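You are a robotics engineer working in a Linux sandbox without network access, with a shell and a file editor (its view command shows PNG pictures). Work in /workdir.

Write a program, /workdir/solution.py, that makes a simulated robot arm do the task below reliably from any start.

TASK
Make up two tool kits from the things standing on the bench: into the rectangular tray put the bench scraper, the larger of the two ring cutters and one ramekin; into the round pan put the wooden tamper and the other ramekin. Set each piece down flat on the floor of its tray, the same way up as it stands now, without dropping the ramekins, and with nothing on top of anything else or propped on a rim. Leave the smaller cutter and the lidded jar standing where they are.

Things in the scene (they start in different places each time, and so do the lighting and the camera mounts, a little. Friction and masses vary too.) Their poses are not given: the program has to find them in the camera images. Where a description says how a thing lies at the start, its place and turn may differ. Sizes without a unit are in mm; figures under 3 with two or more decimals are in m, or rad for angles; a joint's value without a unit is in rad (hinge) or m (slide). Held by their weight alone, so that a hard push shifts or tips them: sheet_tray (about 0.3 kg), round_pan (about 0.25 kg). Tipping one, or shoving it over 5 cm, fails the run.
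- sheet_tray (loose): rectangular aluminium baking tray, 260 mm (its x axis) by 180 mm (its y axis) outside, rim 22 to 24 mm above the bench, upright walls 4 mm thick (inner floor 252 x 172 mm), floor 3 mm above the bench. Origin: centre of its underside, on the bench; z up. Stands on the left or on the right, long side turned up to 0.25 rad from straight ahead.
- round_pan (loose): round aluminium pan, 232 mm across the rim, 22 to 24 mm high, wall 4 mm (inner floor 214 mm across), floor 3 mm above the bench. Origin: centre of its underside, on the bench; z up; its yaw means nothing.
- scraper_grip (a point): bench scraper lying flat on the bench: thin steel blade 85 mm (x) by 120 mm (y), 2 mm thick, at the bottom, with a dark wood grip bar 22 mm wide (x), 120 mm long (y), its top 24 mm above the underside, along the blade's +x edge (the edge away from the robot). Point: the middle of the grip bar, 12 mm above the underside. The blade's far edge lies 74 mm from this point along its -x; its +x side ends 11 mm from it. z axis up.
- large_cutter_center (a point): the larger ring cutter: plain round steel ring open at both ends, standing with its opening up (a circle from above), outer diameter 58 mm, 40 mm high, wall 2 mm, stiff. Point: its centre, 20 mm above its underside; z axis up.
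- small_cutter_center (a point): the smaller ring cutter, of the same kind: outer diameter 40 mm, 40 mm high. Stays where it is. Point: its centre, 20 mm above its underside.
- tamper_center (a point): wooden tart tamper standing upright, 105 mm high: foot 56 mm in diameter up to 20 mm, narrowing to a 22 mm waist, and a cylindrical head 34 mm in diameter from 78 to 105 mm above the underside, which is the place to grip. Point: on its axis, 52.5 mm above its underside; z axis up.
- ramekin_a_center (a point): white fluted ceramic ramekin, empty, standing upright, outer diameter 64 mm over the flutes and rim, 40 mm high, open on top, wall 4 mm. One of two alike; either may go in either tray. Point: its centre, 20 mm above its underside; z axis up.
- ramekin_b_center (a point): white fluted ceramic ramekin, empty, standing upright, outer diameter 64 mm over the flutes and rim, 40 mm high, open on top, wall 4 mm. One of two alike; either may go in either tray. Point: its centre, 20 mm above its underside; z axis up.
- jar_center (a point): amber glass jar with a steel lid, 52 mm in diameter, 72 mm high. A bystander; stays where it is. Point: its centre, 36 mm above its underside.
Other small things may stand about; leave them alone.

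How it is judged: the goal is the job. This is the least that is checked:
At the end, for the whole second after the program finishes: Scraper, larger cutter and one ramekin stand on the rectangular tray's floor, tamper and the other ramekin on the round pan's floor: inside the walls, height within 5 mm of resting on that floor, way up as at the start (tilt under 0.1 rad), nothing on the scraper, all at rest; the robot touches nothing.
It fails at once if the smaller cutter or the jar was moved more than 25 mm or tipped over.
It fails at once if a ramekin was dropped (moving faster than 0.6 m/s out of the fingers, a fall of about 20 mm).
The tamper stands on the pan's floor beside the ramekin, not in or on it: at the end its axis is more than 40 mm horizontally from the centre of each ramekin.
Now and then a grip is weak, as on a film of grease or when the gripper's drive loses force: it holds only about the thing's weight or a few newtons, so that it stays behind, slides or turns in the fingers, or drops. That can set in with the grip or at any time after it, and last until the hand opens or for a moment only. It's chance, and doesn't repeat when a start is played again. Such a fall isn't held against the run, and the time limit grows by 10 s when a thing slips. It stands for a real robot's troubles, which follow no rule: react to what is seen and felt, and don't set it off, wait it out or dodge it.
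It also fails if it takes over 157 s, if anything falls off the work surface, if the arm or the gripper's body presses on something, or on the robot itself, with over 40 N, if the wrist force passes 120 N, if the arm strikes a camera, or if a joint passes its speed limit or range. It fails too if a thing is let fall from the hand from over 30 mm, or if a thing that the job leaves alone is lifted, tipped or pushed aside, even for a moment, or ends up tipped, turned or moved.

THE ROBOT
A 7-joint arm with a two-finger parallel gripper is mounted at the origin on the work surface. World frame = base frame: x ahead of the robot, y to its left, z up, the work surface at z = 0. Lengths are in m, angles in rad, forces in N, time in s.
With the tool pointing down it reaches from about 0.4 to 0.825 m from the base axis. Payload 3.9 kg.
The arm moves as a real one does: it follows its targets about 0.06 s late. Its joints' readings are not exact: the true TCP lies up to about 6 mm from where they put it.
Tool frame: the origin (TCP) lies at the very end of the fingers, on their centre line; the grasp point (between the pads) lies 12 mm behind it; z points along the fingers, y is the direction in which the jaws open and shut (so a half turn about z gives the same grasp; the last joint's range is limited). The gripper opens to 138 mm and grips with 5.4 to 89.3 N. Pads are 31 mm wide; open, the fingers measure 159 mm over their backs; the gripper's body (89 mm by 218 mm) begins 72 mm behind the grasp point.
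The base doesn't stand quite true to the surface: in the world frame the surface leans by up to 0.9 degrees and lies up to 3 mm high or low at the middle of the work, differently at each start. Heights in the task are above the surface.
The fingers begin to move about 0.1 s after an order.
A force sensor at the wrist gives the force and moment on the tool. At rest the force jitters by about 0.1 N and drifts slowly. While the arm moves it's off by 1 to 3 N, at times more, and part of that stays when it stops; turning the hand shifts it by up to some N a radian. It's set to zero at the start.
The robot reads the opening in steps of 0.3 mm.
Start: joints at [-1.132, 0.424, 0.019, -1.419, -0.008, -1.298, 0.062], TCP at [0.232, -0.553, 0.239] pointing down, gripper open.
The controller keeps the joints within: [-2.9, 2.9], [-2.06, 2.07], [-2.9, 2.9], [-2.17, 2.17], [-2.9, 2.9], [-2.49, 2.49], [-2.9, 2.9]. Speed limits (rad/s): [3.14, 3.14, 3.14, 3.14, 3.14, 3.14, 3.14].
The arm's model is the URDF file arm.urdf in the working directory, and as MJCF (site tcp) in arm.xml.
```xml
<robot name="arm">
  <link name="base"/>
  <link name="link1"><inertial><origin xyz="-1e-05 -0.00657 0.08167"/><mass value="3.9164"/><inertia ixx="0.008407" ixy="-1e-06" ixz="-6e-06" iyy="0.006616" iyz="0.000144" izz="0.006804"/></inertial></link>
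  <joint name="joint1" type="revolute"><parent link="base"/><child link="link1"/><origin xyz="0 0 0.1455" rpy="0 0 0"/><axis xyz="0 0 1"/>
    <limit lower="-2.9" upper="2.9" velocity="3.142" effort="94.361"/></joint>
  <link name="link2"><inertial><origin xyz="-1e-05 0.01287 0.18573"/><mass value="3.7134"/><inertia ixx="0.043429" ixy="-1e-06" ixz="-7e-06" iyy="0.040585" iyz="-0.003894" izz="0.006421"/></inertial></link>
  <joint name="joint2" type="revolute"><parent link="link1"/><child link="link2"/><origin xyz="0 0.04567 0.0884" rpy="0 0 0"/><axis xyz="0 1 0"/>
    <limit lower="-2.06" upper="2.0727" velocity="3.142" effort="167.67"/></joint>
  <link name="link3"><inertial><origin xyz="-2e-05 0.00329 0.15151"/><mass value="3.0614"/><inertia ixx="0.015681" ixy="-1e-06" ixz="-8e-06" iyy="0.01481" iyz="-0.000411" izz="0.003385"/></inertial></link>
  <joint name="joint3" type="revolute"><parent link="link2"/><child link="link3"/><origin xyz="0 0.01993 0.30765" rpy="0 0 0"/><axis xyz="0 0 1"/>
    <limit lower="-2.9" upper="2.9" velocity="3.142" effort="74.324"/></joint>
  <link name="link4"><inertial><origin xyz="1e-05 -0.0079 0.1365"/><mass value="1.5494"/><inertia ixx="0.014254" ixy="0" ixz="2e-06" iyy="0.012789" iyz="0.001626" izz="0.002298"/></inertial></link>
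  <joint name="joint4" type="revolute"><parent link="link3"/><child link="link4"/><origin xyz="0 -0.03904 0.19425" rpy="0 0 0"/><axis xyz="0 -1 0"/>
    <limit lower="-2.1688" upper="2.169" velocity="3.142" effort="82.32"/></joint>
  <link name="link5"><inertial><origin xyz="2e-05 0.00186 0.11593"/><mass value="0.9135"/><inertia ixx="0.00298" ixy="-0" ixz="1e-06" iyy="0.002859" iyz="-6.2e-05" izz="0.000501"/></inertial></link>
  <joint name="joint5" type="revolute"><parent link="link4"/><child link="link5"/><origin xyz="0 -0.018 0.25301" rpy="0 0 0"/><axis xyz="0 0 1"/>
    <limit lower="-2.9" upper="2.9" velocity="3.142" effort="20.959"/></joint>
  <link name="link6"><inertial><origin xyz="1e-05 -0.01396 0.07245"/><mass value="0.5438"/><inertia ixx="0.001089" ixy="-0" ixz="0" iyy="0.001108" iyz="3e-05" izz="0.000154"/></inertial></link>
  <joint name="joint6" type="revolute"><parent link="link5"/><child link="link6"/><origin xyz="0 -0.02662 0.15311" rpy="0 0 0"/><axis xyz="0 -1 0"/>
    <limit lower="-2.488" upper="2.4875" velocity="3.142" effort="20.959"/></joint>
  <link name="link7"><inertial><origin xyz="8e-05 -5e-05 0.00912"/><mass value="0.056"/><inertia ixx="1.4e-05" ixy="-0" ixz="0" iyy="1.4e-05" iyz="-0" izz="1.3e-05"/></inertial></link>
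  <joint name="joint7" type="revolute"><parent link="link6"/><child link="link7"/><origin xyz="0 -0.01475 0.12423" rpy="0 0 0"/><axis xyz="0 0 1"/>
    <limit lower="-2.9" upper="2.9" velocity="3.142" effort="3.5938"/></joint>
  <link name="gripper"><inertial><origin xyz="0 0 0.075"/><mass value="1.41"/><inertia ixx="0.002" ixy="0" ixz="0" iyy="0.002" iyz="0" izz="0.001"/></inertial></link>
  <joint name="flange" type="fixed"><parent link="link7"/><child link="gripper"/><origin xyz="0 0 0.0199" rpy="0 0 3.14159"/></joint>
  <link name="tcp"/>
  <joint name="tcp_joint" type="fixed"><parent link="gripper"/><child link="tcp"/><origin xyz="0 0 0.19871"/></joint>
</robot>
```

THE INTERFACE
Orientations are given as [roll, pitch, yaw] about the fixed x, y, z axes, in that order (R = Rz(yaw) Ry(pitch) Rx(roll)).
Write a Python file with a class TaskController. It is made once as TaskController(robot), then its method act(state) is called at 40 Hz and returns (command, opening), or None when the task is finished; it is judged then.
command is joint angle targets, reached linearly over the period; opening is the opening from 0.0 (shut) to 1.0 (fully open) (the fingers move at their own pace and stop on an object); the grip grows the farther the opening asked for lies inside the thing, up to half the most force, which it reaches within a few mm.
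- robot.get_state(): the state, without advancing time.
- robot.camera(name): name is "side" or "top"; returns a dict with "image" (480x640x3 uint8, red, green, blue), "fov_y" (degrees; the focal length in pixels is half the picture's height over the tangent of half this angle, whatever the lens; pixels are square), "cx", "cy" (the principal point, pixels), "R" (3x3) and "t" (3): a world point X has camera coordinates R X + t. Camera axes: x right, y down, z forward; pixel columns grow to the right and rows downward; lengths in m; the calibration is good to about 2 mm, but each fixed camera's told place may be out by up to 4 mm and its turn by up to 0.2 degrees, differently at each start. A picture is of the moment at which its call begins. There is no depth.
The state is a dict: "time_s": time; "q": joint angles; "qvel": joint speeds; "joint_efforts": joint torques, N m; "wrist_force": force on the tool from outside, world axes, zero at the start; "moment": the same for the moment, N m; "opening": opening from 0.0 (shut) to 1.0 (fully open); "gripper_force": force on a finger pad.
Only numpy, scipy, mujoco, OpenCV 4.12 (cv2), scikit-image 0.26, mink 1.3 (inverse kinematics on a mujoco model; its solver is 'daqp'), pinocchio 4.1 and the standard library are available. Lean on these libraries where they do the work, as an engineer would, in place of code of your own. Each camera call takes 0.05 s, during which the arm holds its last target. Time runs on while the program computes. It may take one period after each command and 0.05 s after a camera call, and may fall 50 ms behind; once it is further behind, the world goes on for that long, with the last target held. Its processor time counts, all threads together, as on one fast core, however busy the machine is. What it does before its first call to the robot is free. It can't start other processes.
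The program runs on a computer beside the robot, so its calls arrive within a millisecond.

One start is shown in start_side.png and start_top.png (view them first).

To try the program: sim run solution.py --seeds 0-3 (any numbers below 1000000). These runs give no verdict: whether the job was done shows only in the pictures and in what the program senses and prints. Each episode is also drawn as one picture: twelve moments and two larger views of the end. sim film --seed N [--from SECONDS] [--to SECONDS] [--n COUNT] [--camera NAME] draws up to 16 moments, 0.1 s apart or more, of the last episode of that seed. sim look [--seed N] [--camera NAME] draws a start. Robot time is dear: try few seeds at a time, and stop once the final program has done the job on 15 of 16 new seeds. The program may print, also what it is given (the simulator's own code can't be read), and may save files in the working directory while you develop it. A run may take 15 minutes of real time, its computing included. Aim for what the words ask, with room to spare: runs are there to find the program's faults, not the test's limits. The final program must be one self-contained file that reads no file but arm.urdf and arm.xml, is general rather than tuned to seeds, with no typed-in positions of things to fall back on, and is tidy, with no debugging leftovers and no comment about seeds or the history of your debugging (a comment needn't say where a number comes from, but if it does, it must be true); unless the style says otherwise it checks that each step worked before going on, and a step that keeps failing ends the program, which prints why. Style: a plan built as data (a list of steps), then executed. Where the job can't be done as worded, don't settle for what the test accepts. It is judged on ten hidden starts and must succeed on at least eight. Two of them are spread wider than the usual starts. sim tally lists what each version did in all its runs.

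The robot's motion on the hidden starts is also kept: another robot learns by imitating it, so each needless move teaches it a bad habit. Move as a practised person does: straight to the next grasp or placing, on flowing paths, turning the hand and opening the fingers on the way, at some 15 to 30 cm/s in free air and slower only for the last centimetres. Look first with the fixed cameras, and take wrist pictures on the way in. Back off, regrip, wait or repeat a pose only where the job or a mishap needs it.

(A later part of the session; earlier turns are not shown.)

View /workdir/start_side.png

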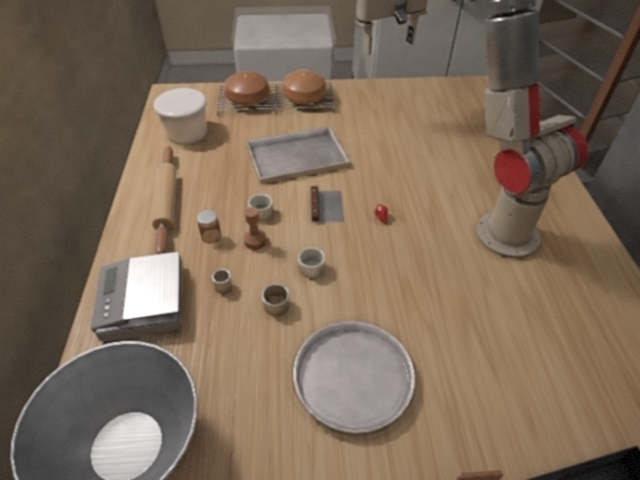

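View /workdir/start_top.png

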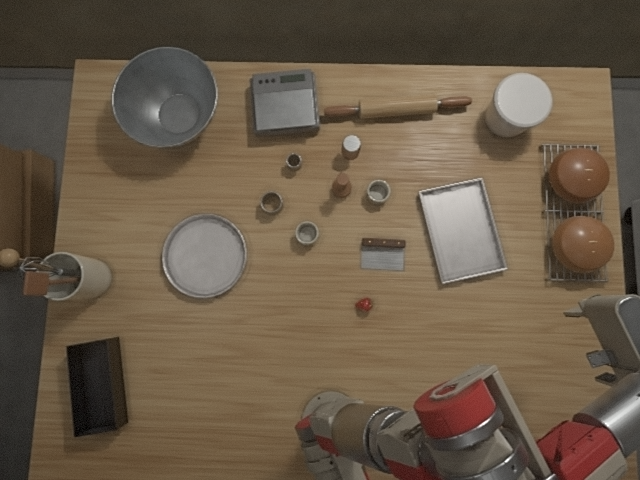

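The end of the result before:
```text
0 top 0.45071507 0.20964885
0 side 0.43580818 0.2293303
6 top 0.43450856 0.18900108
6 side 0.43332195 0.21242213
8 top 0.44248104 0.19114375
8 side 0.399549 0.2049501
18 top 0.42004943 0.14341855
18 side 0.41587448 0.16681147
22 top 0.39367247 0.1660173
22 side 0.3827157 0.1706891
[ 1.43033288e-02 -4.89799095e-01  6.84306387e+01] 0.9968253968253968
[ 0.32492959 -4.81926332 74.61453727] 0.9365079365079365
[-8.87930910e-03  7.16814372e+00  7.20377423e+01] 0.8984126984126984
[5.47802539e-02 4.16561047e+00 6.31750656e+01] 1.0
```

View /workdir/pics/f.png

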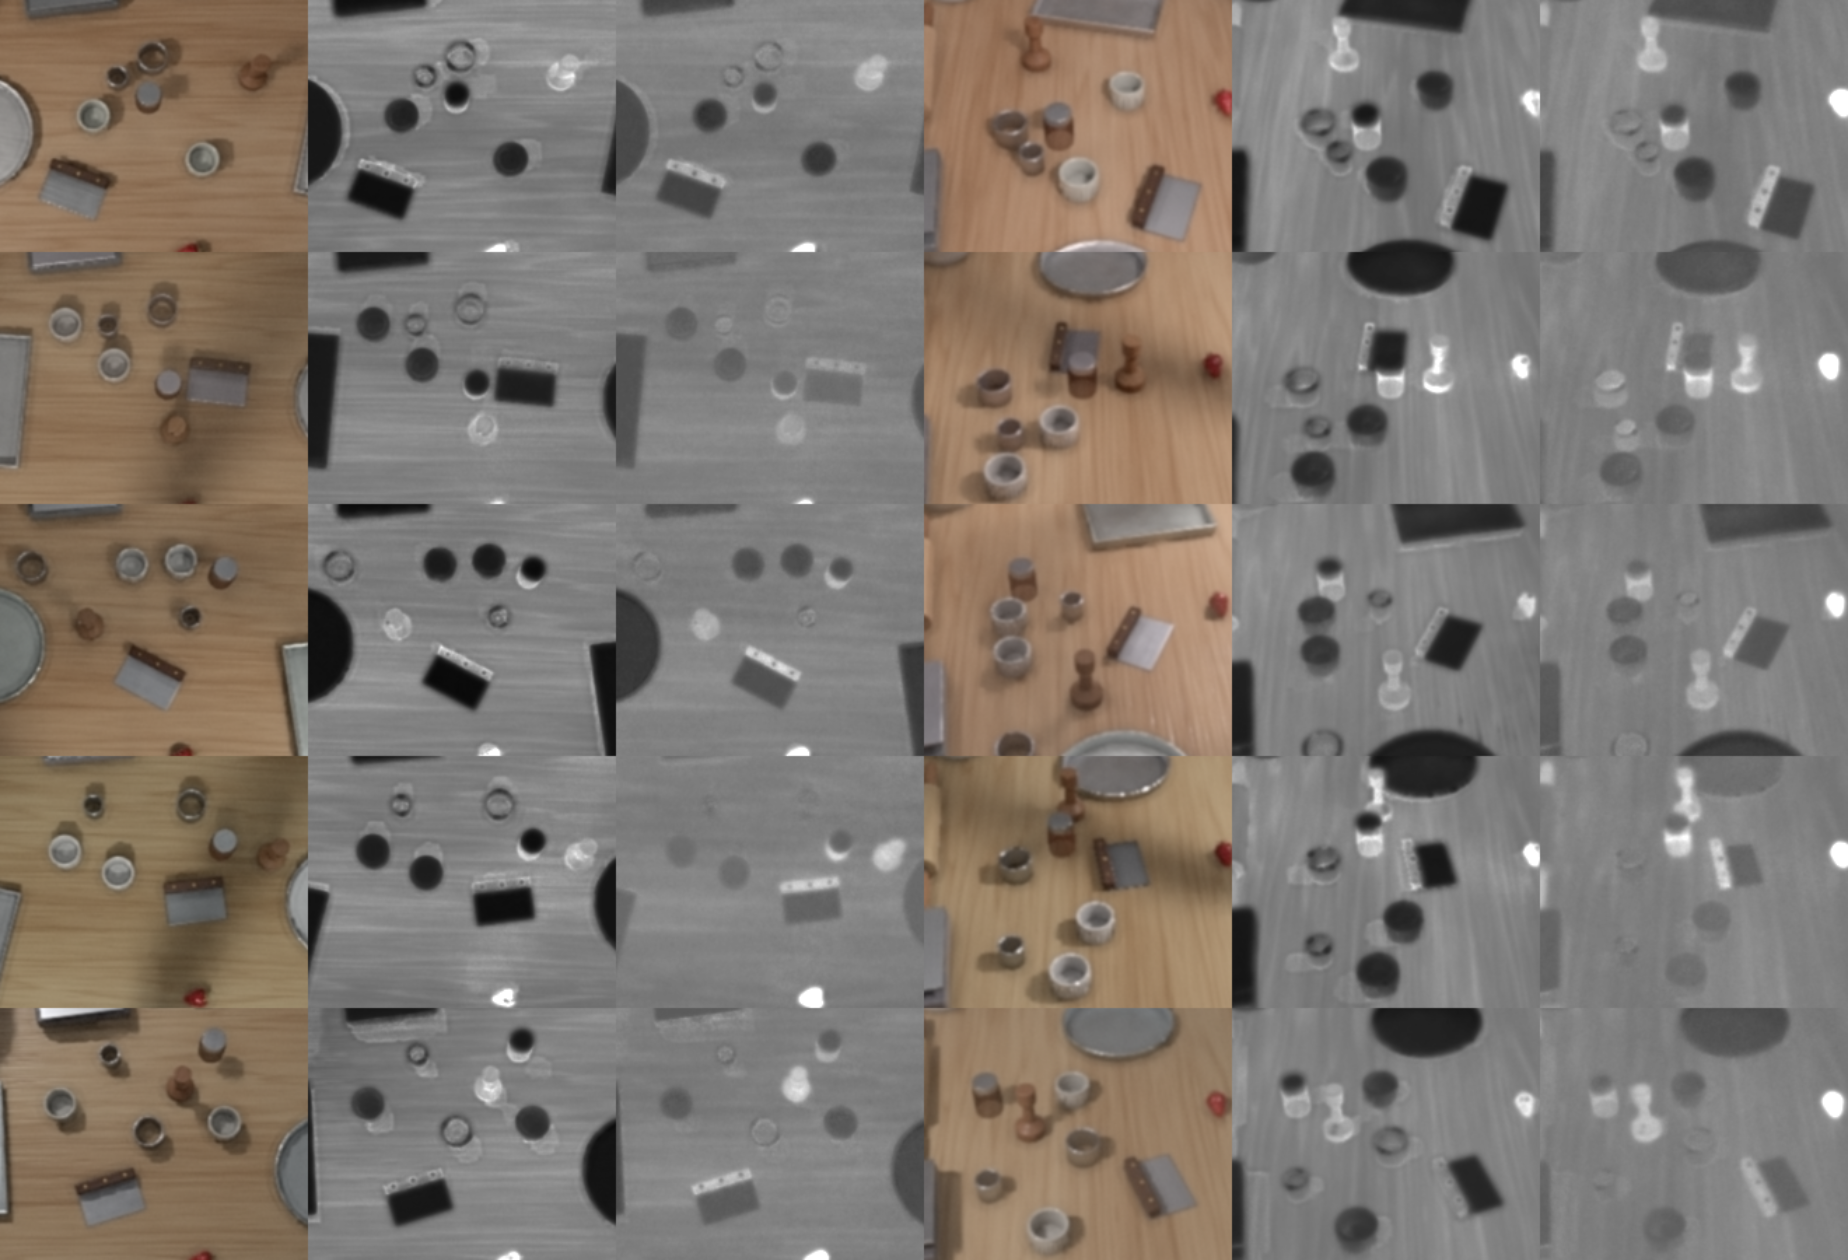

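```bash
cd /workdir; cat > dev/probe.py <<'E'
import pickle, numpy as np, mujoco, mink, cv2, time
from scipy.spatial.transform import Rotation as Rot
class TaskController:
    def __init__(s, robot):
        s.r=robot; s.m=mujoco.MjModel.from_xml_path('arm.xml'); s.c=mink.Configuration(s.m); s.f=mink.Configuration(s.m)
        s.t=mink.FrameTask('tcp','site',1.,1.); s.p=mink.PostureTask(s.m,[0,0,.05,0,0,0,0]); s.p.set_target(np.zeros(7))
        s.g=s.run(); s.log=[]; s.shots=[]
    def ik(s,p):
        s.t.set_target(mink.SE3.from_rotation_and_translation(mink.SO3.from_rpy_radians(np.pi,0,p[3]),p[:3]))
        for _ in range(3): s.c.integrate_inplace(mink.solve_ik(s.c,[s.t,s.p],.025,'daqp',1e-4),.025)
        return s.c.q
    def fk(s):
        s.f.update(s.st['q']); T=s.f.get_transform_frame_to_world('tcp','site'); return np.r_[T.translation(),T.rotation().compute_yaw_radians()]
    def go(s,p,T,o):
        a=s.pose.copy();n=int(T*40)
        for i in range(1,n+1):
            u=i/n;s.pose=a+(np.array(p)-a)*(u*u*(3-2*u)); yield s.ik(s.pose),o
    def shot(s): s.shots.append((s.st,s.fk(),{n:s.r.camera(n) for n in('top','side')}))
    def run(s):
        s.c.update(s.st['q']); s.pose=s.fk(); print(s.pose); y=s.pose[3]; Y=round(y/np.pi)*np.pi
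        yield from s.go([.5,-.1,.3,Y],2,1)
        yield from s.go([.55,.5,.42,Y+np.pi/2],2.5,1); yield from s.go(s.pose,.4,1); s.shot()
        yield from s.go(s.pose,1.8,.2); s.shot()
        yield from s.go([.55,.5,.42,Y],1.5,.6); yield from s.go(s.pose,.4,.6); s.shot()
        yield from s.go([.42,-.15,.15,Y],2.5,.6)
        yield from s.go([.42,-.15,.025,Y],1,.6)
        f0=s.st['wrist_force'][2]
        while s.st['wrist_force'][2]-f0<5 and s.pose[2]>-.015:
            s.pose[2]-=.02/40; yield s.ik(s.pose),.6
        yield from s.go(s.pose,.4,.6); s.shot()
        yield from s.go(s.pose+[0,0,.05,0],.6,.6)
        pickle.dump((s.log,s.shots),open('/workdir/data/probe.pkl','wb'))
    def act(s,st):
        s.st=st; c=next(s.g,None)
        if c: s.log.append((st,s.fk(),s.pose.copy(),c[1]))
        return c
E
sim run dev/probe.py --seeds 0; cat > dev/p2.py <<'E'
import pickle,cv2,numpy as np
np.set_printoptions(precision=4,suppress=True,linewidth=200)
log,shots=pickle.load(open('data/probe.pkl','rb'))
for i,(st,p,c,o) in enumerate(log):
    if i%10==0 or i>len(log)-60: print(round(st['time_s'],3),p,(p-c)[:3]*1000,o,round(st['opening'],3),st['wrist_force'].round(1),round(st['gripper_force'],1))
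cv2.imwrite('pics/probe.png',np.vstack([np.hstack([s[2]['side']['image'][...,::-1] for s in shots[:2]]),np.hstack([s[2]['side']['image'][...,::-1] for s in shots[2:]]),np.hstack([s[2]['top']['image'][...,::-1] for s in shots[2:]])]))
E
python dev/p2.py
```

View /workdir/pics/probe.png

```text
seed 0: stopped at 9.09 s: joint 4 passed its speed limit (9.09 s)
  peaks (forces smoothed over 0.04 s; joint_speed as a share of its limit): {'wrist_N': 43.99, 'joint_speed': 1.12}
  printed:
    [ 0.23810678 -0.54775778  0.23473363 -1.16298883]
seed 0 drawn, picture: /workdir/pics/film_25_0.png
1 run
Traceback (most recent call last):
  File "/workdir/dev/p2.py", line 3, in <module>
    log,shots=pickle.load(open('data/probe.pkl','rb'))
                          ~~~~^^^^^^^^^^^^^^^^^^^^^^^
FileNotFoundError: [Errno 2] No such file or directory: 'data/probe.pkl'
```

```text
The path /workdir/pics/probe.png does not exist. Please provide a valid path.
```

View /workdir/pics/film_25_0.png

```bash
cd /workdir; cat > dev/iktest.py <<'E'
import numpy as np,sys
sys.path.insert(0,'dev')
import probe
np.set_printoptions(precision=2,suppress=True,linewidth=200)
c=probe.TaskController(None); c.shot=lambda:None
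q=np.array([-1.132, 0.424, 0.019, -1.419, -0.008, -1.298, 0.062])
for i in range(520):
    q2,o=c.act(dict(q=q,wrist_force=np.zeros(3))); 
    if i%15==0: print(i/40,c.pose,q2,np.abs(q2-q).max()*40)
    q=q2
E
python dev/iktest.py
```

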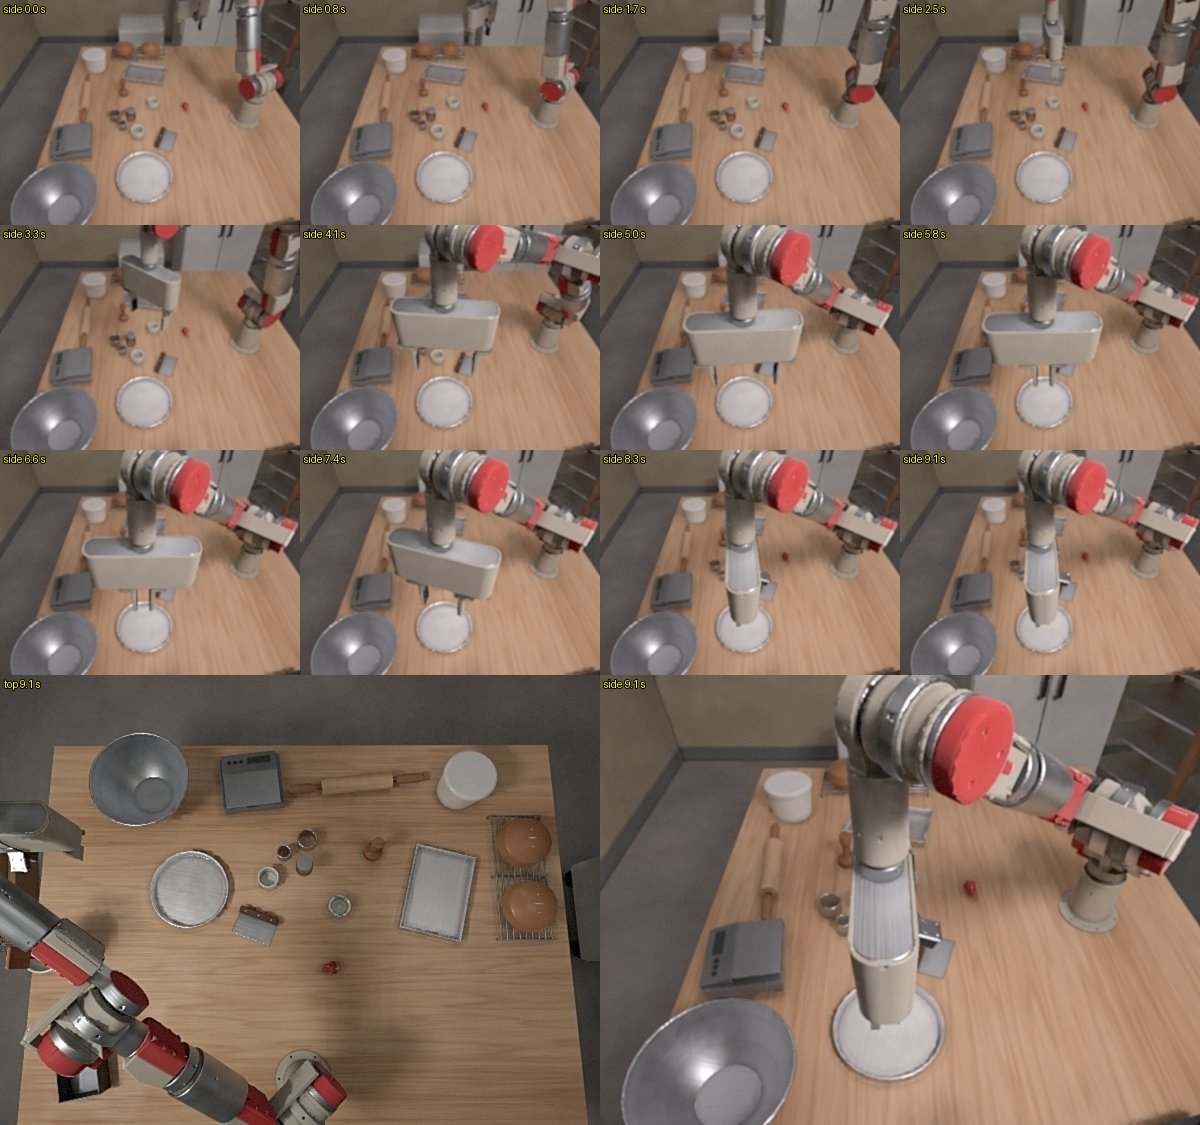

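```text
[ 0.23 -0.55  0.24 -1.17]
0.0 [ 0.23 -0.55  0.24 -1.17] [-1.12  0.43  0.   -1.42 -0.   -1.3   0.06] 0.7597608452499809
0.375 [ 0.26 -0.51  0.25 -1.05] [-1.04  0.36  0.   -1.49 -0.   -1.28  0.01] 0.3780717786059462
0.75 [ 0.32 -0.4   0.26 -0.78] [-0.83  0.25  0.   -1.61 -0.   -1.28 -0.05] 0.6893944000939678
1.125 [ 0.4  -0.28  0.28 -0.46] [-0.54  0.18  0.   -1.66 -0.   -1.3  -0.08] 0.8040067845857113
1.5 [ 0.46 -0.16  0.29 -0.17] [-0.28  0.19  0.   -1.61 -0.   -1.34 -0.11] 0.5775478295491343
1.875 [ 0.5  -0.1   0.3  -0.01] [-0.14  0.22  0.   -1.55 -0.   -1.37 -0.13] 0.15280500530119756
2.25 [ 0.5  -0.08  0.3   0.05] [-0.09  0.22  0.   -1.54 -0.   -1.38 -0.15] 0.2677530489208646
2.625 [0.51 0.   0.32 0.26] [ 0.07  0.21  0.   -1.51 -0.   -1.42 -0.2 ] 0.5358996737674548
3.0 [0.52 0.12 0.34 0.58] [ 0.29  0.25  0.   -1.4  -0.   -1.49 -0.29] 0.614183532790713
3.375 [0.53 0.25 0.37 0.93] [ 0.5   0.37  0.   -1.18 -0.   -1.6  -0.42] 0.7328820459358987
3.75 [0.54 0.38 0.4  1.25] [ 0.66  0.54  0.   -0.84 -0.   -1.76 -0.59] 1.0106492909360743
4.125 [0.55 0.47 0.41 1.49] [ 0.75  0.76  0.   -0.41 -0.   -1.97 -0.73] 1.3020751703298439
4.5 [0.55 0.5  0.42 1.57] [ 0.78  0.92 -0.   -0.08  0.   -2.15 -0.79] 6.49919072807283
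4.875 [0.55 0.5  0.42 1.57] [ 0.78  0.99  0.    0.08 -0.   -2.23 -0.79] 6.4738442262711535
5.25 [0.55 0.5  0.42 1.57] [ 0.78  0.91 -0.   -0.09  0.   -2.14 -0.79] 6.4932700047357
5.625 [0.55 0.5  0.42 1.57] [ 0.78  0.98  0.    0.07 -0.   -2.23 -0.79] 6.455820978059942
6.0 [0.55 0.5  0.42 1.57] [ 0.78  0.91 -0.   -0.1   0.   -2.14 -0.79] 6.456458465777378
6.375 [0.55 0.5  0.42 1.57] [ 0.78  0.98  0.    0.07 -0.   -2.23 -0.79] 6.4563575319362325
6.75 [0.55 0.5  0.42 1.56] [ 0.78  0.91 -0.   -0.1   0.   -2.14 -0.78] 6.454964242235671
7.125 [0.55 0.5  0.42 1.23] [ 0.78  0.98  0.    0.07 -0.   -2.23 -0.45] 6.45008704561982
7.5 [0.55 0.5  0.42 0.67] [ 0.78  0.91 -0.   -0.1   0.   -2.14  0.11] 6.448618803386424
7.875 [0.55 0.5  0.42 0.16] [ 0.78  0.98  0.    0.07 -0.   -2.23  0.62] 6.451269893799974
8.25 [0.55 0.5  0.42 0.  ] [ 0.78  0.91 -0.   -0.1   0.   -2.14  0.78] 6.456665394180616
8.625 [0.55 0.5  0.42 0.  ] [ 0.78  0.98  0.    0.06 -0.   -2.22  0.78] 5.8757967291085365
9.0 [0.54 0.45 0.4  0.  ] [ 0.74  0.67 -0.   -0.61  0.   -1.86  0.74] 1.4632309393750553
9.375 [0.52 0.34 0.35 0.  ] [ 0.64  0.44 -0.   -1.1   0.   -1.6   0.64] 1.2010490729645085
9.75 [0.49 0.2  0.3  0.  ] [ 0.46  0.27 -0.   -1.5   0.   -1.38  0.46] 0.9112940395412661
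10.125 [0.46 0.06 0.24 0.  ] [ 0.2   0.17 -0.   -1.77  0.   -1.2   0.2 ] 0.7417754881000782
10.5 [ 0.44 -0.06  0.19  0.  ] [-0.07  0.17 -0.   -1.91  0.   -1.06 -0.07] 0.6424831776020817
10.875 [ 0.42 -0.14  0.15  0.  ] [-0.24  0.21 -0.   -1.95  0.   -0.98 -0.24] 0.2790368969928958
11.25 [ 0.42 -0.15  0.14  0.  ] [-0.27  0.23 -0.   -1.97  0.   -0.94 -0.27] 0.26472270016995925
11.625 [ 0.42 -0.15  0.08  0.  ] [-0.27  0.32  0.   -2.04 -0.   -0.78 -0.27] 0.487780816408554
12.0 [ 0.42 -0.15  0.03  0.  ] [-0.27  0.41  0.   -2.09 -0.   -0.65 -0.27] 0.15523174248570637
12.375 [ 0.42 -0.15  0.02  0.  ] [-0.27  0.43  0.   -2.09 -0.   -0.63 -0.27] 0.0517068258832154
12.75 [ 0.42 -0.15  0.01  0.  ] [-0.27  0.44  0.   -2.1  -0.   -0.61 -0.27] 0.05152925355520033
```

```bash
cd /workdir; sed -i 's/\[.55,.5,.42,/[.5,.15,.38,/g; s/\[.5,-.1,.3,Y\],2,1/[.5,-.2,.3,Y],2,1/' dev/probe.py; python dev/iktest.py | awk '{print $NF}' | sort -g | tail -2;  sim run dev/probe.py --seeds 0; python dev/p2.py
```

View /workdir/pics/probe.png

```text
1.2979428707774954
1.5597426235167067
seed 0: ran (15.92 s)
  peaks (forces smoothed over 0.04 s; joint_speed as a share of its limit): {'wrist_N': 13.36, 'joint_speed': 0.51}
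  printed:
    [ 0.23810678 -0.54775778  0.23473363 -1.16298883]
seed 0 drawn, picture: /workdir/pics/film_26_0.png
1 run
0.0 [ 0.2381 -0.5478  0.2347 -1.163 ] [-0.1217 -0.1617 -0.0303] 1 1.0 [0. 0. 0.] 0.0
0.25 [ 0.2461 -0.5378  0.2356 -1.1337] [-5.4707 -7.9228 -2.4979] 1 1.0 [ 0.3  0.4 -0.3] 0.0
0.5 [ 0.273  -0.5028  0.2433 -1.0138] [ -9.7844 -14.3271  -2.6003] 1 1.0 [-1.5 -0.2  0.3] 0.0
0.75 [ 0.314  -0.4501  0.2537 -0.8355] [-11.5834 -18.498   -2.8778] 1 1.0 [-4.3 -1.5  0.4] 0.0
1.0 [ 0.3616 -0.3867  0.2658 -0.6248] [-12.4041 -19.3893  -2.7933] 1 1.0 [-3.6 -0.2 -1.1] 0.0
1.25 [ 0.4106 -0.3177  0.2762 -0.4018] [-11.0618 -13.7634  -4.2699] 1 1.0 [-5.3 -1.1  0.2] 0.0
1.5 [ 0.4518 -0.2566  0.2861 -0.2045] [-10.9303  -7.1044  -4.6426] 1 1.0 [-4.7 -0.  -0.5] 0.0
1.75 [ 0.4834 -0.2132  0.297  -0.0596] [-7.4509 -1.0122 -0.7108] 1 1.0 [-6.6 -1.5 -0.4] 0.0
2.0 [ 0.4999 -0.1958  0.3005  0.0046] [-0.1431  4.0906  0.4353] 1 1.0 [-6.2 -1.9 -0.1] 0.0
2.25 [ 0.4988 -0.1973  0.3002  0.0204] [-1.194  -9.0988 -2.4527] 1 1.0 [-7.1 -3.  -0.2] 0.0
2.5 [ 0.5028 -0.1724  0.3074  0.131 ] [  2.786  -12.1888  -1.7005] 1 1.0 [-7.7 -4.  -0.7] 0.0
2.75 [ 0.5039 -0.1304  0.3164  0.3064] [  3.8729 -10.4333  -1.9196] 1 1.0 [-7.3 -4.3 -1.3] 0.0
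3.0 [ 0.5033 -0.0849  0.327   0.5118] [  3.3199 -13.1147  -2.2853] 1 1.0 [-8.6 -7.9  0.4] 0.0
3.25 [ 0.4992 -0.0327  0.335   0.7429] [ -0.7995 -12.9871  -6.2323] 1 1.0 [-8.2 -8.2 -0.4] 0.0
3.5 [0.4985 0.0202 0.3464 0.9787] [ -1.4755 -11.6671  -6.5379] 1 1.0 [-6.9 -8.9 -1.1] 0.0
3.75 [0.4974 0.0688 0.3607 1.1978] [ -2.5567 -10.0066  -2.9812] 1 1.0 [ -7.1 -10.4  -0.3] 0.0
4.0 [0.4969 0.1099 0.3711 1.383 ] [-3.0507 -7.0273 -1.3137] 1 1.0 [ -6.9 -10.6  -0.4] 0.0
4.25 [0.4973 0.139  0.3779 1.5145] [-2.6865 -3.0374 -0.3095] 1 1.0 [ -5.2 -12.3   0.4] 0.0
4.5 [0.4992 0.1505 0.3801 1.5703] [-0.8003  0.4817  0.0797] 1 1.0 [ -4.9 -11.8  -0.2] 0.0
4.75 [0.4997 0.1503 0.38   1.5716] [-0.3087  0.2859 -0.0287] 1 1.0 [ -5.1 -12.6   0. ] 0.0
5.1 [0.4999 0.1499 0.38   1.5708] [-0.0886 -0.0613 -0.0073] 0.2 1.0 [ -5.4 -12.3  -0.3] 0.0
5.35 [0.5    0.1497 0.38   1.5704] [-0.0071 -0.2934  0.002 ] 0.2 0.591 [ -5.2 -12.2   0. ] 0.0
5.6 [0.5    0.1497 0.38   1.5703] [ 0.0061 -0.3299  0.0062] 0.2 0.212 [ -5.3 -12.5  -0.2] 0.0
5.85 [0.5    0.1497 0.38   1.5703] [ 0.0072 -0.333   0.0069] 0.2 0.201 [ -5.3 -12.3  -0.2] 0.0
6.1 [0.4999 0.1501 0.38   1.5711] [-0.062   0.0764 -0.0138] 0.2 0.201 [ -5.2 -12.1  -0.1] 0.0
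6.35 [0.4999 0.1501 0.38   1.5711] [-0.0543  0.0685 -0.012 ] 0.2 0.201 [ -5.1 -12.2  -0.1] 0.0
6.6 [0.4999 0.1501 0.38   1.5711] [-0.0525  0.0878 -0.0163] 0.2 0.201 [ -5.1 -12.3  -0.2] 0.0
6.95 [0.4999 0.1501 0.38   1.5712] [-0.0597  0.1172 -0.0169] 0.6 0.201 [ -5.2 -12.   -0.1] 0.0
7.2 [0.4999 0.1501 0.38   1.4623] [-0.0532  0.102  -0.0124] 0.6 0.511 [ -5.9 -11.6  -0.1] 0.0
7.45 [0.4999 0.1501 0.38   1.1735] [-0.0511  0.0877 -0.0136] 0.6 0.6 [-7.3 -9.5 -0.2] 0.0
7.7 [0.4999 0.1501 0.38   0.7955] [-0.051  0.09  -0.016] 0.6 0.6 [-8.1 -7.5 -0.8] 0.0
7.95 [0.4999 0.1501 0.38   0.4095] [-0.0511  0.0988 -0.018 ] 0.6 0.6 [-8.4 -5.1  0.2] 0.0
8.2 [0.4999 0.1501 0.38   0.1192] [-0.0534  0.1069 -0.0171] 0.6 0.6 [-7.9 -3.2  0.1] 0.0
8.45 [0.4999 0.1501 0.38   0.0022] [-0.051   0.097  -0.0123] 0.6 0.6 [-7.2 -2.8  0. ] 0.0
8.7 [0.4999 0.1501 0.38   0.0003] [-0.0504  0.0939 -0.0135] 0.6 0.6 [-6.9 -2.8 -0.1] 0.0
9.05 [ 0.5006  0.1494  0.38   -0.0005] [1.7152 3.619  3.1997] 0.6 0.6 [-7.9 -2.9 -0.2] 0.0
9.3 [0.4977 0.1349 0.3669 0.0003] [3.8466 8.0118 4.6028] 0.6 0.6 [-7.  -2.7 -0.3] 0.0
9.55 [0.4894 0.1068 0.3465 0.    ] [ 3.7778 10.6415  7.7415] 0.6 0.6 [-6.6 -2.5 -0.4] 0.0
9.8 [ 0.4796  0.0698  0.3185 -0.0001] [ 4.3297 12.6278  9.6422] 0.6 0.6 [-6.9 -2.4  0.4] 0.0
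10.05 [ 0.4682  0.027   0.2859 -0.0003] [ 4.6249 13.5318 10.6096] 0.6 0.6 [-7.  -1.5 -0.4] 0.0
10.3 [ 0.4563 -0.0179  0.2518 -0.0004] [ 4.6094 13.3464 10.7811] 0.6 0.6 [-6.7 -3.2  0.1] 0.0
10.55 [ 0.4447 -0.0615  0.2216 -0.0005] [ 4.3423 12.0827 12.9795] 0.6 0.6 [-6.4 -3.   0.3] 0.0
10.8 [ 0.4347 -0.1     0.1924 -0.0006] [ 3.9509  9.6664 11.4819] 0.6 0.6 [-7.9 -4.2  0. ] 0.0
11.05 [ 0.4263 -0.1298  0.168  -0.0003] [2.586  6.3336 7.3165] 0.6 0.6 [-5.9 -2.8 -0.3] 0.0
11.3 [ 0.4204 -0.1488  0.1528 -0.0042] [0.1926 0.4084 2.1797] 0.6 0.6 [-7.4 -3.4 -0.1] 0.0
11.55 [ 0.4201 -0.1517  0.1468 -0.0031] [ 0.077  -1.6947  6.9428] 0.6 0.6 [-7.1 -3.1  0.6] 0.0
11.8 [ 0.4208 -0.1489  0.1148  0.0043] [ 0.784   1.0578 13.3555] 0.6 0.6 [-7.2 -2.8  0.5] 0.0
12.05 [ 0.4212 -0.1474  0.0689  0.0077] [ 1.174   2.5513 12.86  ] 0.6 0.6 [-6.7 -1.8 -1.2] 0.0
12.3 [ 0.4208 -0.1475  0.0322  0.0075] [0.8114 2.4835 5.1974] 0.6 0.6 [-7.2 -2.6 -1.1] 0.0
12.55 [ 0.4212 -0.1482  0.0231  0.0063] [1.1597 1.7818 1.5911] 0.6 0.6 [-6.8 -2.5  0.2] 0.0
12.8 [ 0.4204 -0.1495  0.0181  0.0026] [0.4144 0.5165 1.6012] 0.6 0.6 [-6.9 -2.5 -0. ] 0.0
13.05 [ 0.4202 -0.1499  0.013   0.0011] [0.1559 0.0998 1.493 ] 0.6 0.6 [-6.8 -3.   0.1] 0.0
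13.075 [ 0.4201 -0.1499  0.0125  0.001 ] [0.1473 0.0889 1.4888] 0.6 0.6 [-6.5 -2.7  0. ] 0.0
13.1 [ 0.4201 -0.1499  0.012   0.001 ] [0.1419 0.0805 1.4845] 0.6 0.6 [-6.7 -2.5 -0.1] 0.0
13.125 [ 0.4201 -0.1499  0.0115  0.001 ] [0.1319 0.0789 1.4768] 0.6 0.6 [-7.  -2.8  0.3] 0.0
13.15 [ 0.4201 -0.1499  0.011   0.001 ] [0.13   0.078  1.4743] 0.6 0.6 [-6.6 -3.  -0. ] 0.0
13.175 [ 0.4201 -0.1499  0.0105  0.0009] [0.1267 0.0787 1.4703] 0.6 0.6 [-6.9 -2.7  0.2] 0.0
13.2 [ 0.4201 -0.1499  0.01    0.0009] [0.1273 0.0848 1.468 ] 0.6 0.6 [-7.  -2.8  0.3] 0.0
13.225 [ 0.4201 -0.1499  0.0095  0.0009] [0.1271 0.0842 1.4674] 0.6 0.6 [-7. -3.  0.] 0.0
13.25 [ 0.4201 -0.1499  0.009   0.0009] [0.1247 0.0821 1.4658] 0.6 0.6 [-6.9 -2.8 -0.1] 0.0
13.275 [ 0.4201 -0.1499  0.0085  0.0009] [0.1213 0.0868 1.4605] 0.6 0.6 [-7.1 -2.8 -0.5] 0.0
13.3 [ 0.4201 -0.1499  0.008   0.0009] [0.1202 0.0844 1.4627] 0.6 0.6 [-6.7 -3.1 -0.4] 0.0
13.325 [ 0.4201 -0.1499  0.0075  0.0009] [0.1181 0.0871 1.4598] 0.6 0.6 [-6.9 -3.2 -0.1] 0.0
13.35 [ 0.4201 -0.1499  0.007   0.0009] [0.1218 0.091  1.4591] 0.6 0.6 [-6.9 -2.9  0.2] 0.0
13.375 [ 0.4201 -0.1499  0.0065  0.0009] [0.1201 0.0884 1.4589] 0.6 0.6 [-7.  -2.6 -0.1] 0.0
13.4 [ 0.4201 -0.1499  0.006   0.0009] [0.1207 0.084  1.458 ] 0.6 0.6 [-7.1 -2.8 -0.1] 0.0
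13.425 [ 0.4201 -0.1499  0.0055  0.0009] [0.117  0.0879 1.4564] 0.6 0.6 [-7.  -2.4  0.3] 0.0
13.45 [ 0.4201 -0.1499  0.005   0.0009] [0.118  0.0921 1.4575] 0.6 0.6 [-7.3 -2.3  0.4] 0.0
13.475 [ 0.4201 -0.1499  0.0045  0.0009] [0.118  0.092  1.4575] 0.6 0.6 [-7.4 -2.6  0.2] 0.0
13.5 [ 0.4201 -0.1499  0.004   0.0009] [0.1172 0.0918 1.4558] 0.6 0.6 [-7.3 -2.7  0.4] 0.6
13.525 [ 0.4201 -0.1499  0.0039 -0.0003] [0.0511 0.0801 1.4417] 0.6 0.6 [-7.  -2.1  4. ] 0.9
13.55 [ 0.4201 -0.1499  0.0039  0.0006] [0.0792 0.0962 1.3575] 0.6 0.6 [-7.1 -2.5 11. ] 5.5
13.575 [ 0.4201 -0.1499  0.0038  0.001 ] [0.0872 0.096  1.3144] 0.6 0.6 [-6.7 -2.7 15.1] 8.0
13.6 [ 0.4201 -0.1499  0.0038  0.0008] [0.0825 0.0911 1.3191] 0.6 0.6 [-6.7 -2.5 14.4] 7.4
13.625 [ 0.4201 -0.1499  0.0038  0.0004] [0.0634 0.0983 1.3314] 0.6 0.6 [-6.9 -2.9 12.7] 6.4
13.65 [ 0.4201 -0.1499  0.0038  0.0004] [0.0633 0.0942 1.3269] 0.6 0.6 [-6.8 -2.6 13.3] 6.7
13.675 [ 0.4201 -0.1499  0.0038  0.0004] [0.0633 0.0952 1.3261] 0.6 0.6 [-6.7 -2.6 13.7] 6.9
13.7 [ 0.4201 -0.1499  0.0038  0.0003] [0.0596 0.0993 1.3327] 0.6 0.6 [-6.6 -2.9 12.7] 6.4
13.725 [ 0.4201 -0.1499  0.0038  0.0003] [0.0569 0.0934 1.3241] 0.6 0.6 [-6.9 -2.7 13.6] 6.8
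13.75 [ 0.4201 -0.1499  0.0038  0.0003] [0.0561 0.0955 1.3254] 0.6 0.6 [-6.8 -2.7 13.5] 6.8
13.775 [ 0.4201 -0.1499  0.0038  0.0002] [0.0572 0.098  1.3317] 0.6 0.6 [-6.7 -2.8 12.9] 6.4
13.8 [ 0.4201 -0.1499  0.0038  0.0002] [0.0569 0.0943 1.327 ] 0.6 0.6 [-6.8 -2.8 13.5] 6.8
13.825 [ 0.4201 -0.1499  0.0038  0.0002] [0.0558 0.0991 1.3286] 0.6 0.6 [-6.7 -2.8 13.2] 6.6
13.85 [ 0.4201 -0.1499  0.0038  0.0002] [0.0567 0.0983 1.33  ] 0.6 0.6 [-6.6 -2.8 13. ] 6.5
13.875 [ 0.4201 -0.1499  0.0038  0.0002] [0.0574 0.0962 1.3252] 0.6 0.6 [-6.7 -2.7 13.5] 6.8
13.9 [ 0.4201 -0.1499  0.0038  0.0002] [0.055  0.0968 1.3307] 0.6 0.6 [-6.7 -2.8 13.1] 6.6
13.925 [ 0.4201 -0.1499  0.0038  0.0002] [0.0563 0.0975 1.0747] 0.6 0.6 [-6.6 -2.8 13.3] 6.6
14.05 [ 0.4201 -0.1499  0.0038  0.0002] [0.0565 0.0974 0.3456] 0.6 0.6 [-6.8 -2.7 13.1] 6.6
14.075 [ 0.4201 -0.1499  0.0038  0.0002] [ 0.0562  0.0987 -0.8222] 0.6 0.6 [-6.6 -2.7 13.3] 6.7
14.1 [ 0.4201 -0.1499  0.0038  0.0002] [ 0.0548  0.1001 -2.3761] 0.6 0.6 [-6.8 -2.7 13.4] 6.6
14.125 [ 0.42   -0.1499  0.0038  0.0001] [ 0.0492  0.0979 -4.2767] 0.6 0.6 [-6.6 -2.7 12.9] 6.5
14.15 [ 0.4201 -0.1499  0.0039  0.0003] [ 0.0715  0.0945 -6.4388] 0.6 0.6 [-6.6 -2.4  9.1] 4.6
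14.175 [ 0.4199 -0.1499  0.0041 -0.0006] [-0.091   0.1376 -8.7277] 0.6 0.6 [-3.8 -3.7 -2. ] 0.1
14.2 [ 0.4184 -0.1494  0.0047  0.0004] [ -1.5509   0.6188 -10.7602] 0.6 0.6 [-6.1 -2.6 -1. ] 0.0
14.225 [ 0.4165 -0.1489  0.0059  0.0005] [ -3.4685   1.1239 -12.4304] 0.6 0.6 [-7.  -2.1 -1.8] 0.0
14.25 [ 0.4146 -0.1484  0.0078  0.0004] [ -5.4317   1.5859 -13.5201] 0.6 0.6 [-7.1 -2.9 -1.5] 0.0
14.275 [ 0.4129 -0.148   0.0102  0.0003] [ -7.0621   2.0017 -14.2143] 0.6 0.6 [-7.4 -3.3 -1.4] 0.0
14.3 [ 0.4115 -0.1476  0.013   0.0004] [ -8.4809   2.4381 -14.5012] 0.6 0.6 [-7.5 -2.3 -0.9] 0.0
14.325 [ 0.4111 -0.1474  0.016   0.0002] [ -8.8891   2.5881 -14.5763] 0.6 0.6 [-8.1 -2.1 -1.5] 0.0
14.35 [ 0.4115 -0.1476  0.0194  0.0003] [ -8.4951   2.4498 -14.3298] 0.6 0.6 [-7.9 -2.2 -0.1] 0.0
14.375 [ 0.4124 -0.1478  0.0227  0.0004] [ -7.5787   2.1568 -13.9336] 0.6 0.6 [-7.  -3.7  0.5] 0.0
14.4 [ 0.4136 -0.1481  0.026   0.0003] [ -6.4489   1.861  -13.4938] 0.6 0.6 [-6.7 -3.8 -0.1] 0.0
14.425 [ 0.4148 -0.1485  0.0292  0.0003] [ -5.1791   1.5436 -12.9978] 0.6 0.6 [-7.5 -2.7 -0.4] 0.0
14.45 [ 0.4158 -0.1487  0.0324  0.0005] [ -4.2244   1.2851 -12.3176] 0.6 0.6 [-5.9 -2.8 -0.5] 0.0
14.475 [ 0.4161 -0.1488  0.0354  0.0004] [ -3.9088   1.1834 -11.4835] 0.6 0.6 [-5.9 -2.9  0.3] 0.0
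14.5 [ 0.416  -0.1488  0.0383  0.0003] [ -4.0159   1.1885 -10.5347] 0.6 0.6 [-6.8 -2.2  0.9] 0.0
14.525 [ 0.4159 -0.1488  0.0409  0.0002] [-4.0931  1.1905 -9.4309] 0.6 0.6 [-7.2 -2.5  0.6] 0.0
14.55 [ 0.416  -0.1488  0.0434  0.0003] [-3.9625  1.1665 -8.1031] 0.6 0.6 [-7.1 -2.7  0.1] 0.0
14.575 [ 0.4164 -0.1489  0.0457  0.0003] [-3.5864  1.077  -6.5745] 0.6 0.6 [-7.3 -3.   0.7] 0.0
14.6 [ 0.4169 -0.1491  0.0476  0.0003] [-3.0542  0.9271 -4.8769] 0.6 0.6 [-7.  -2.5  0.7] 0.0
```

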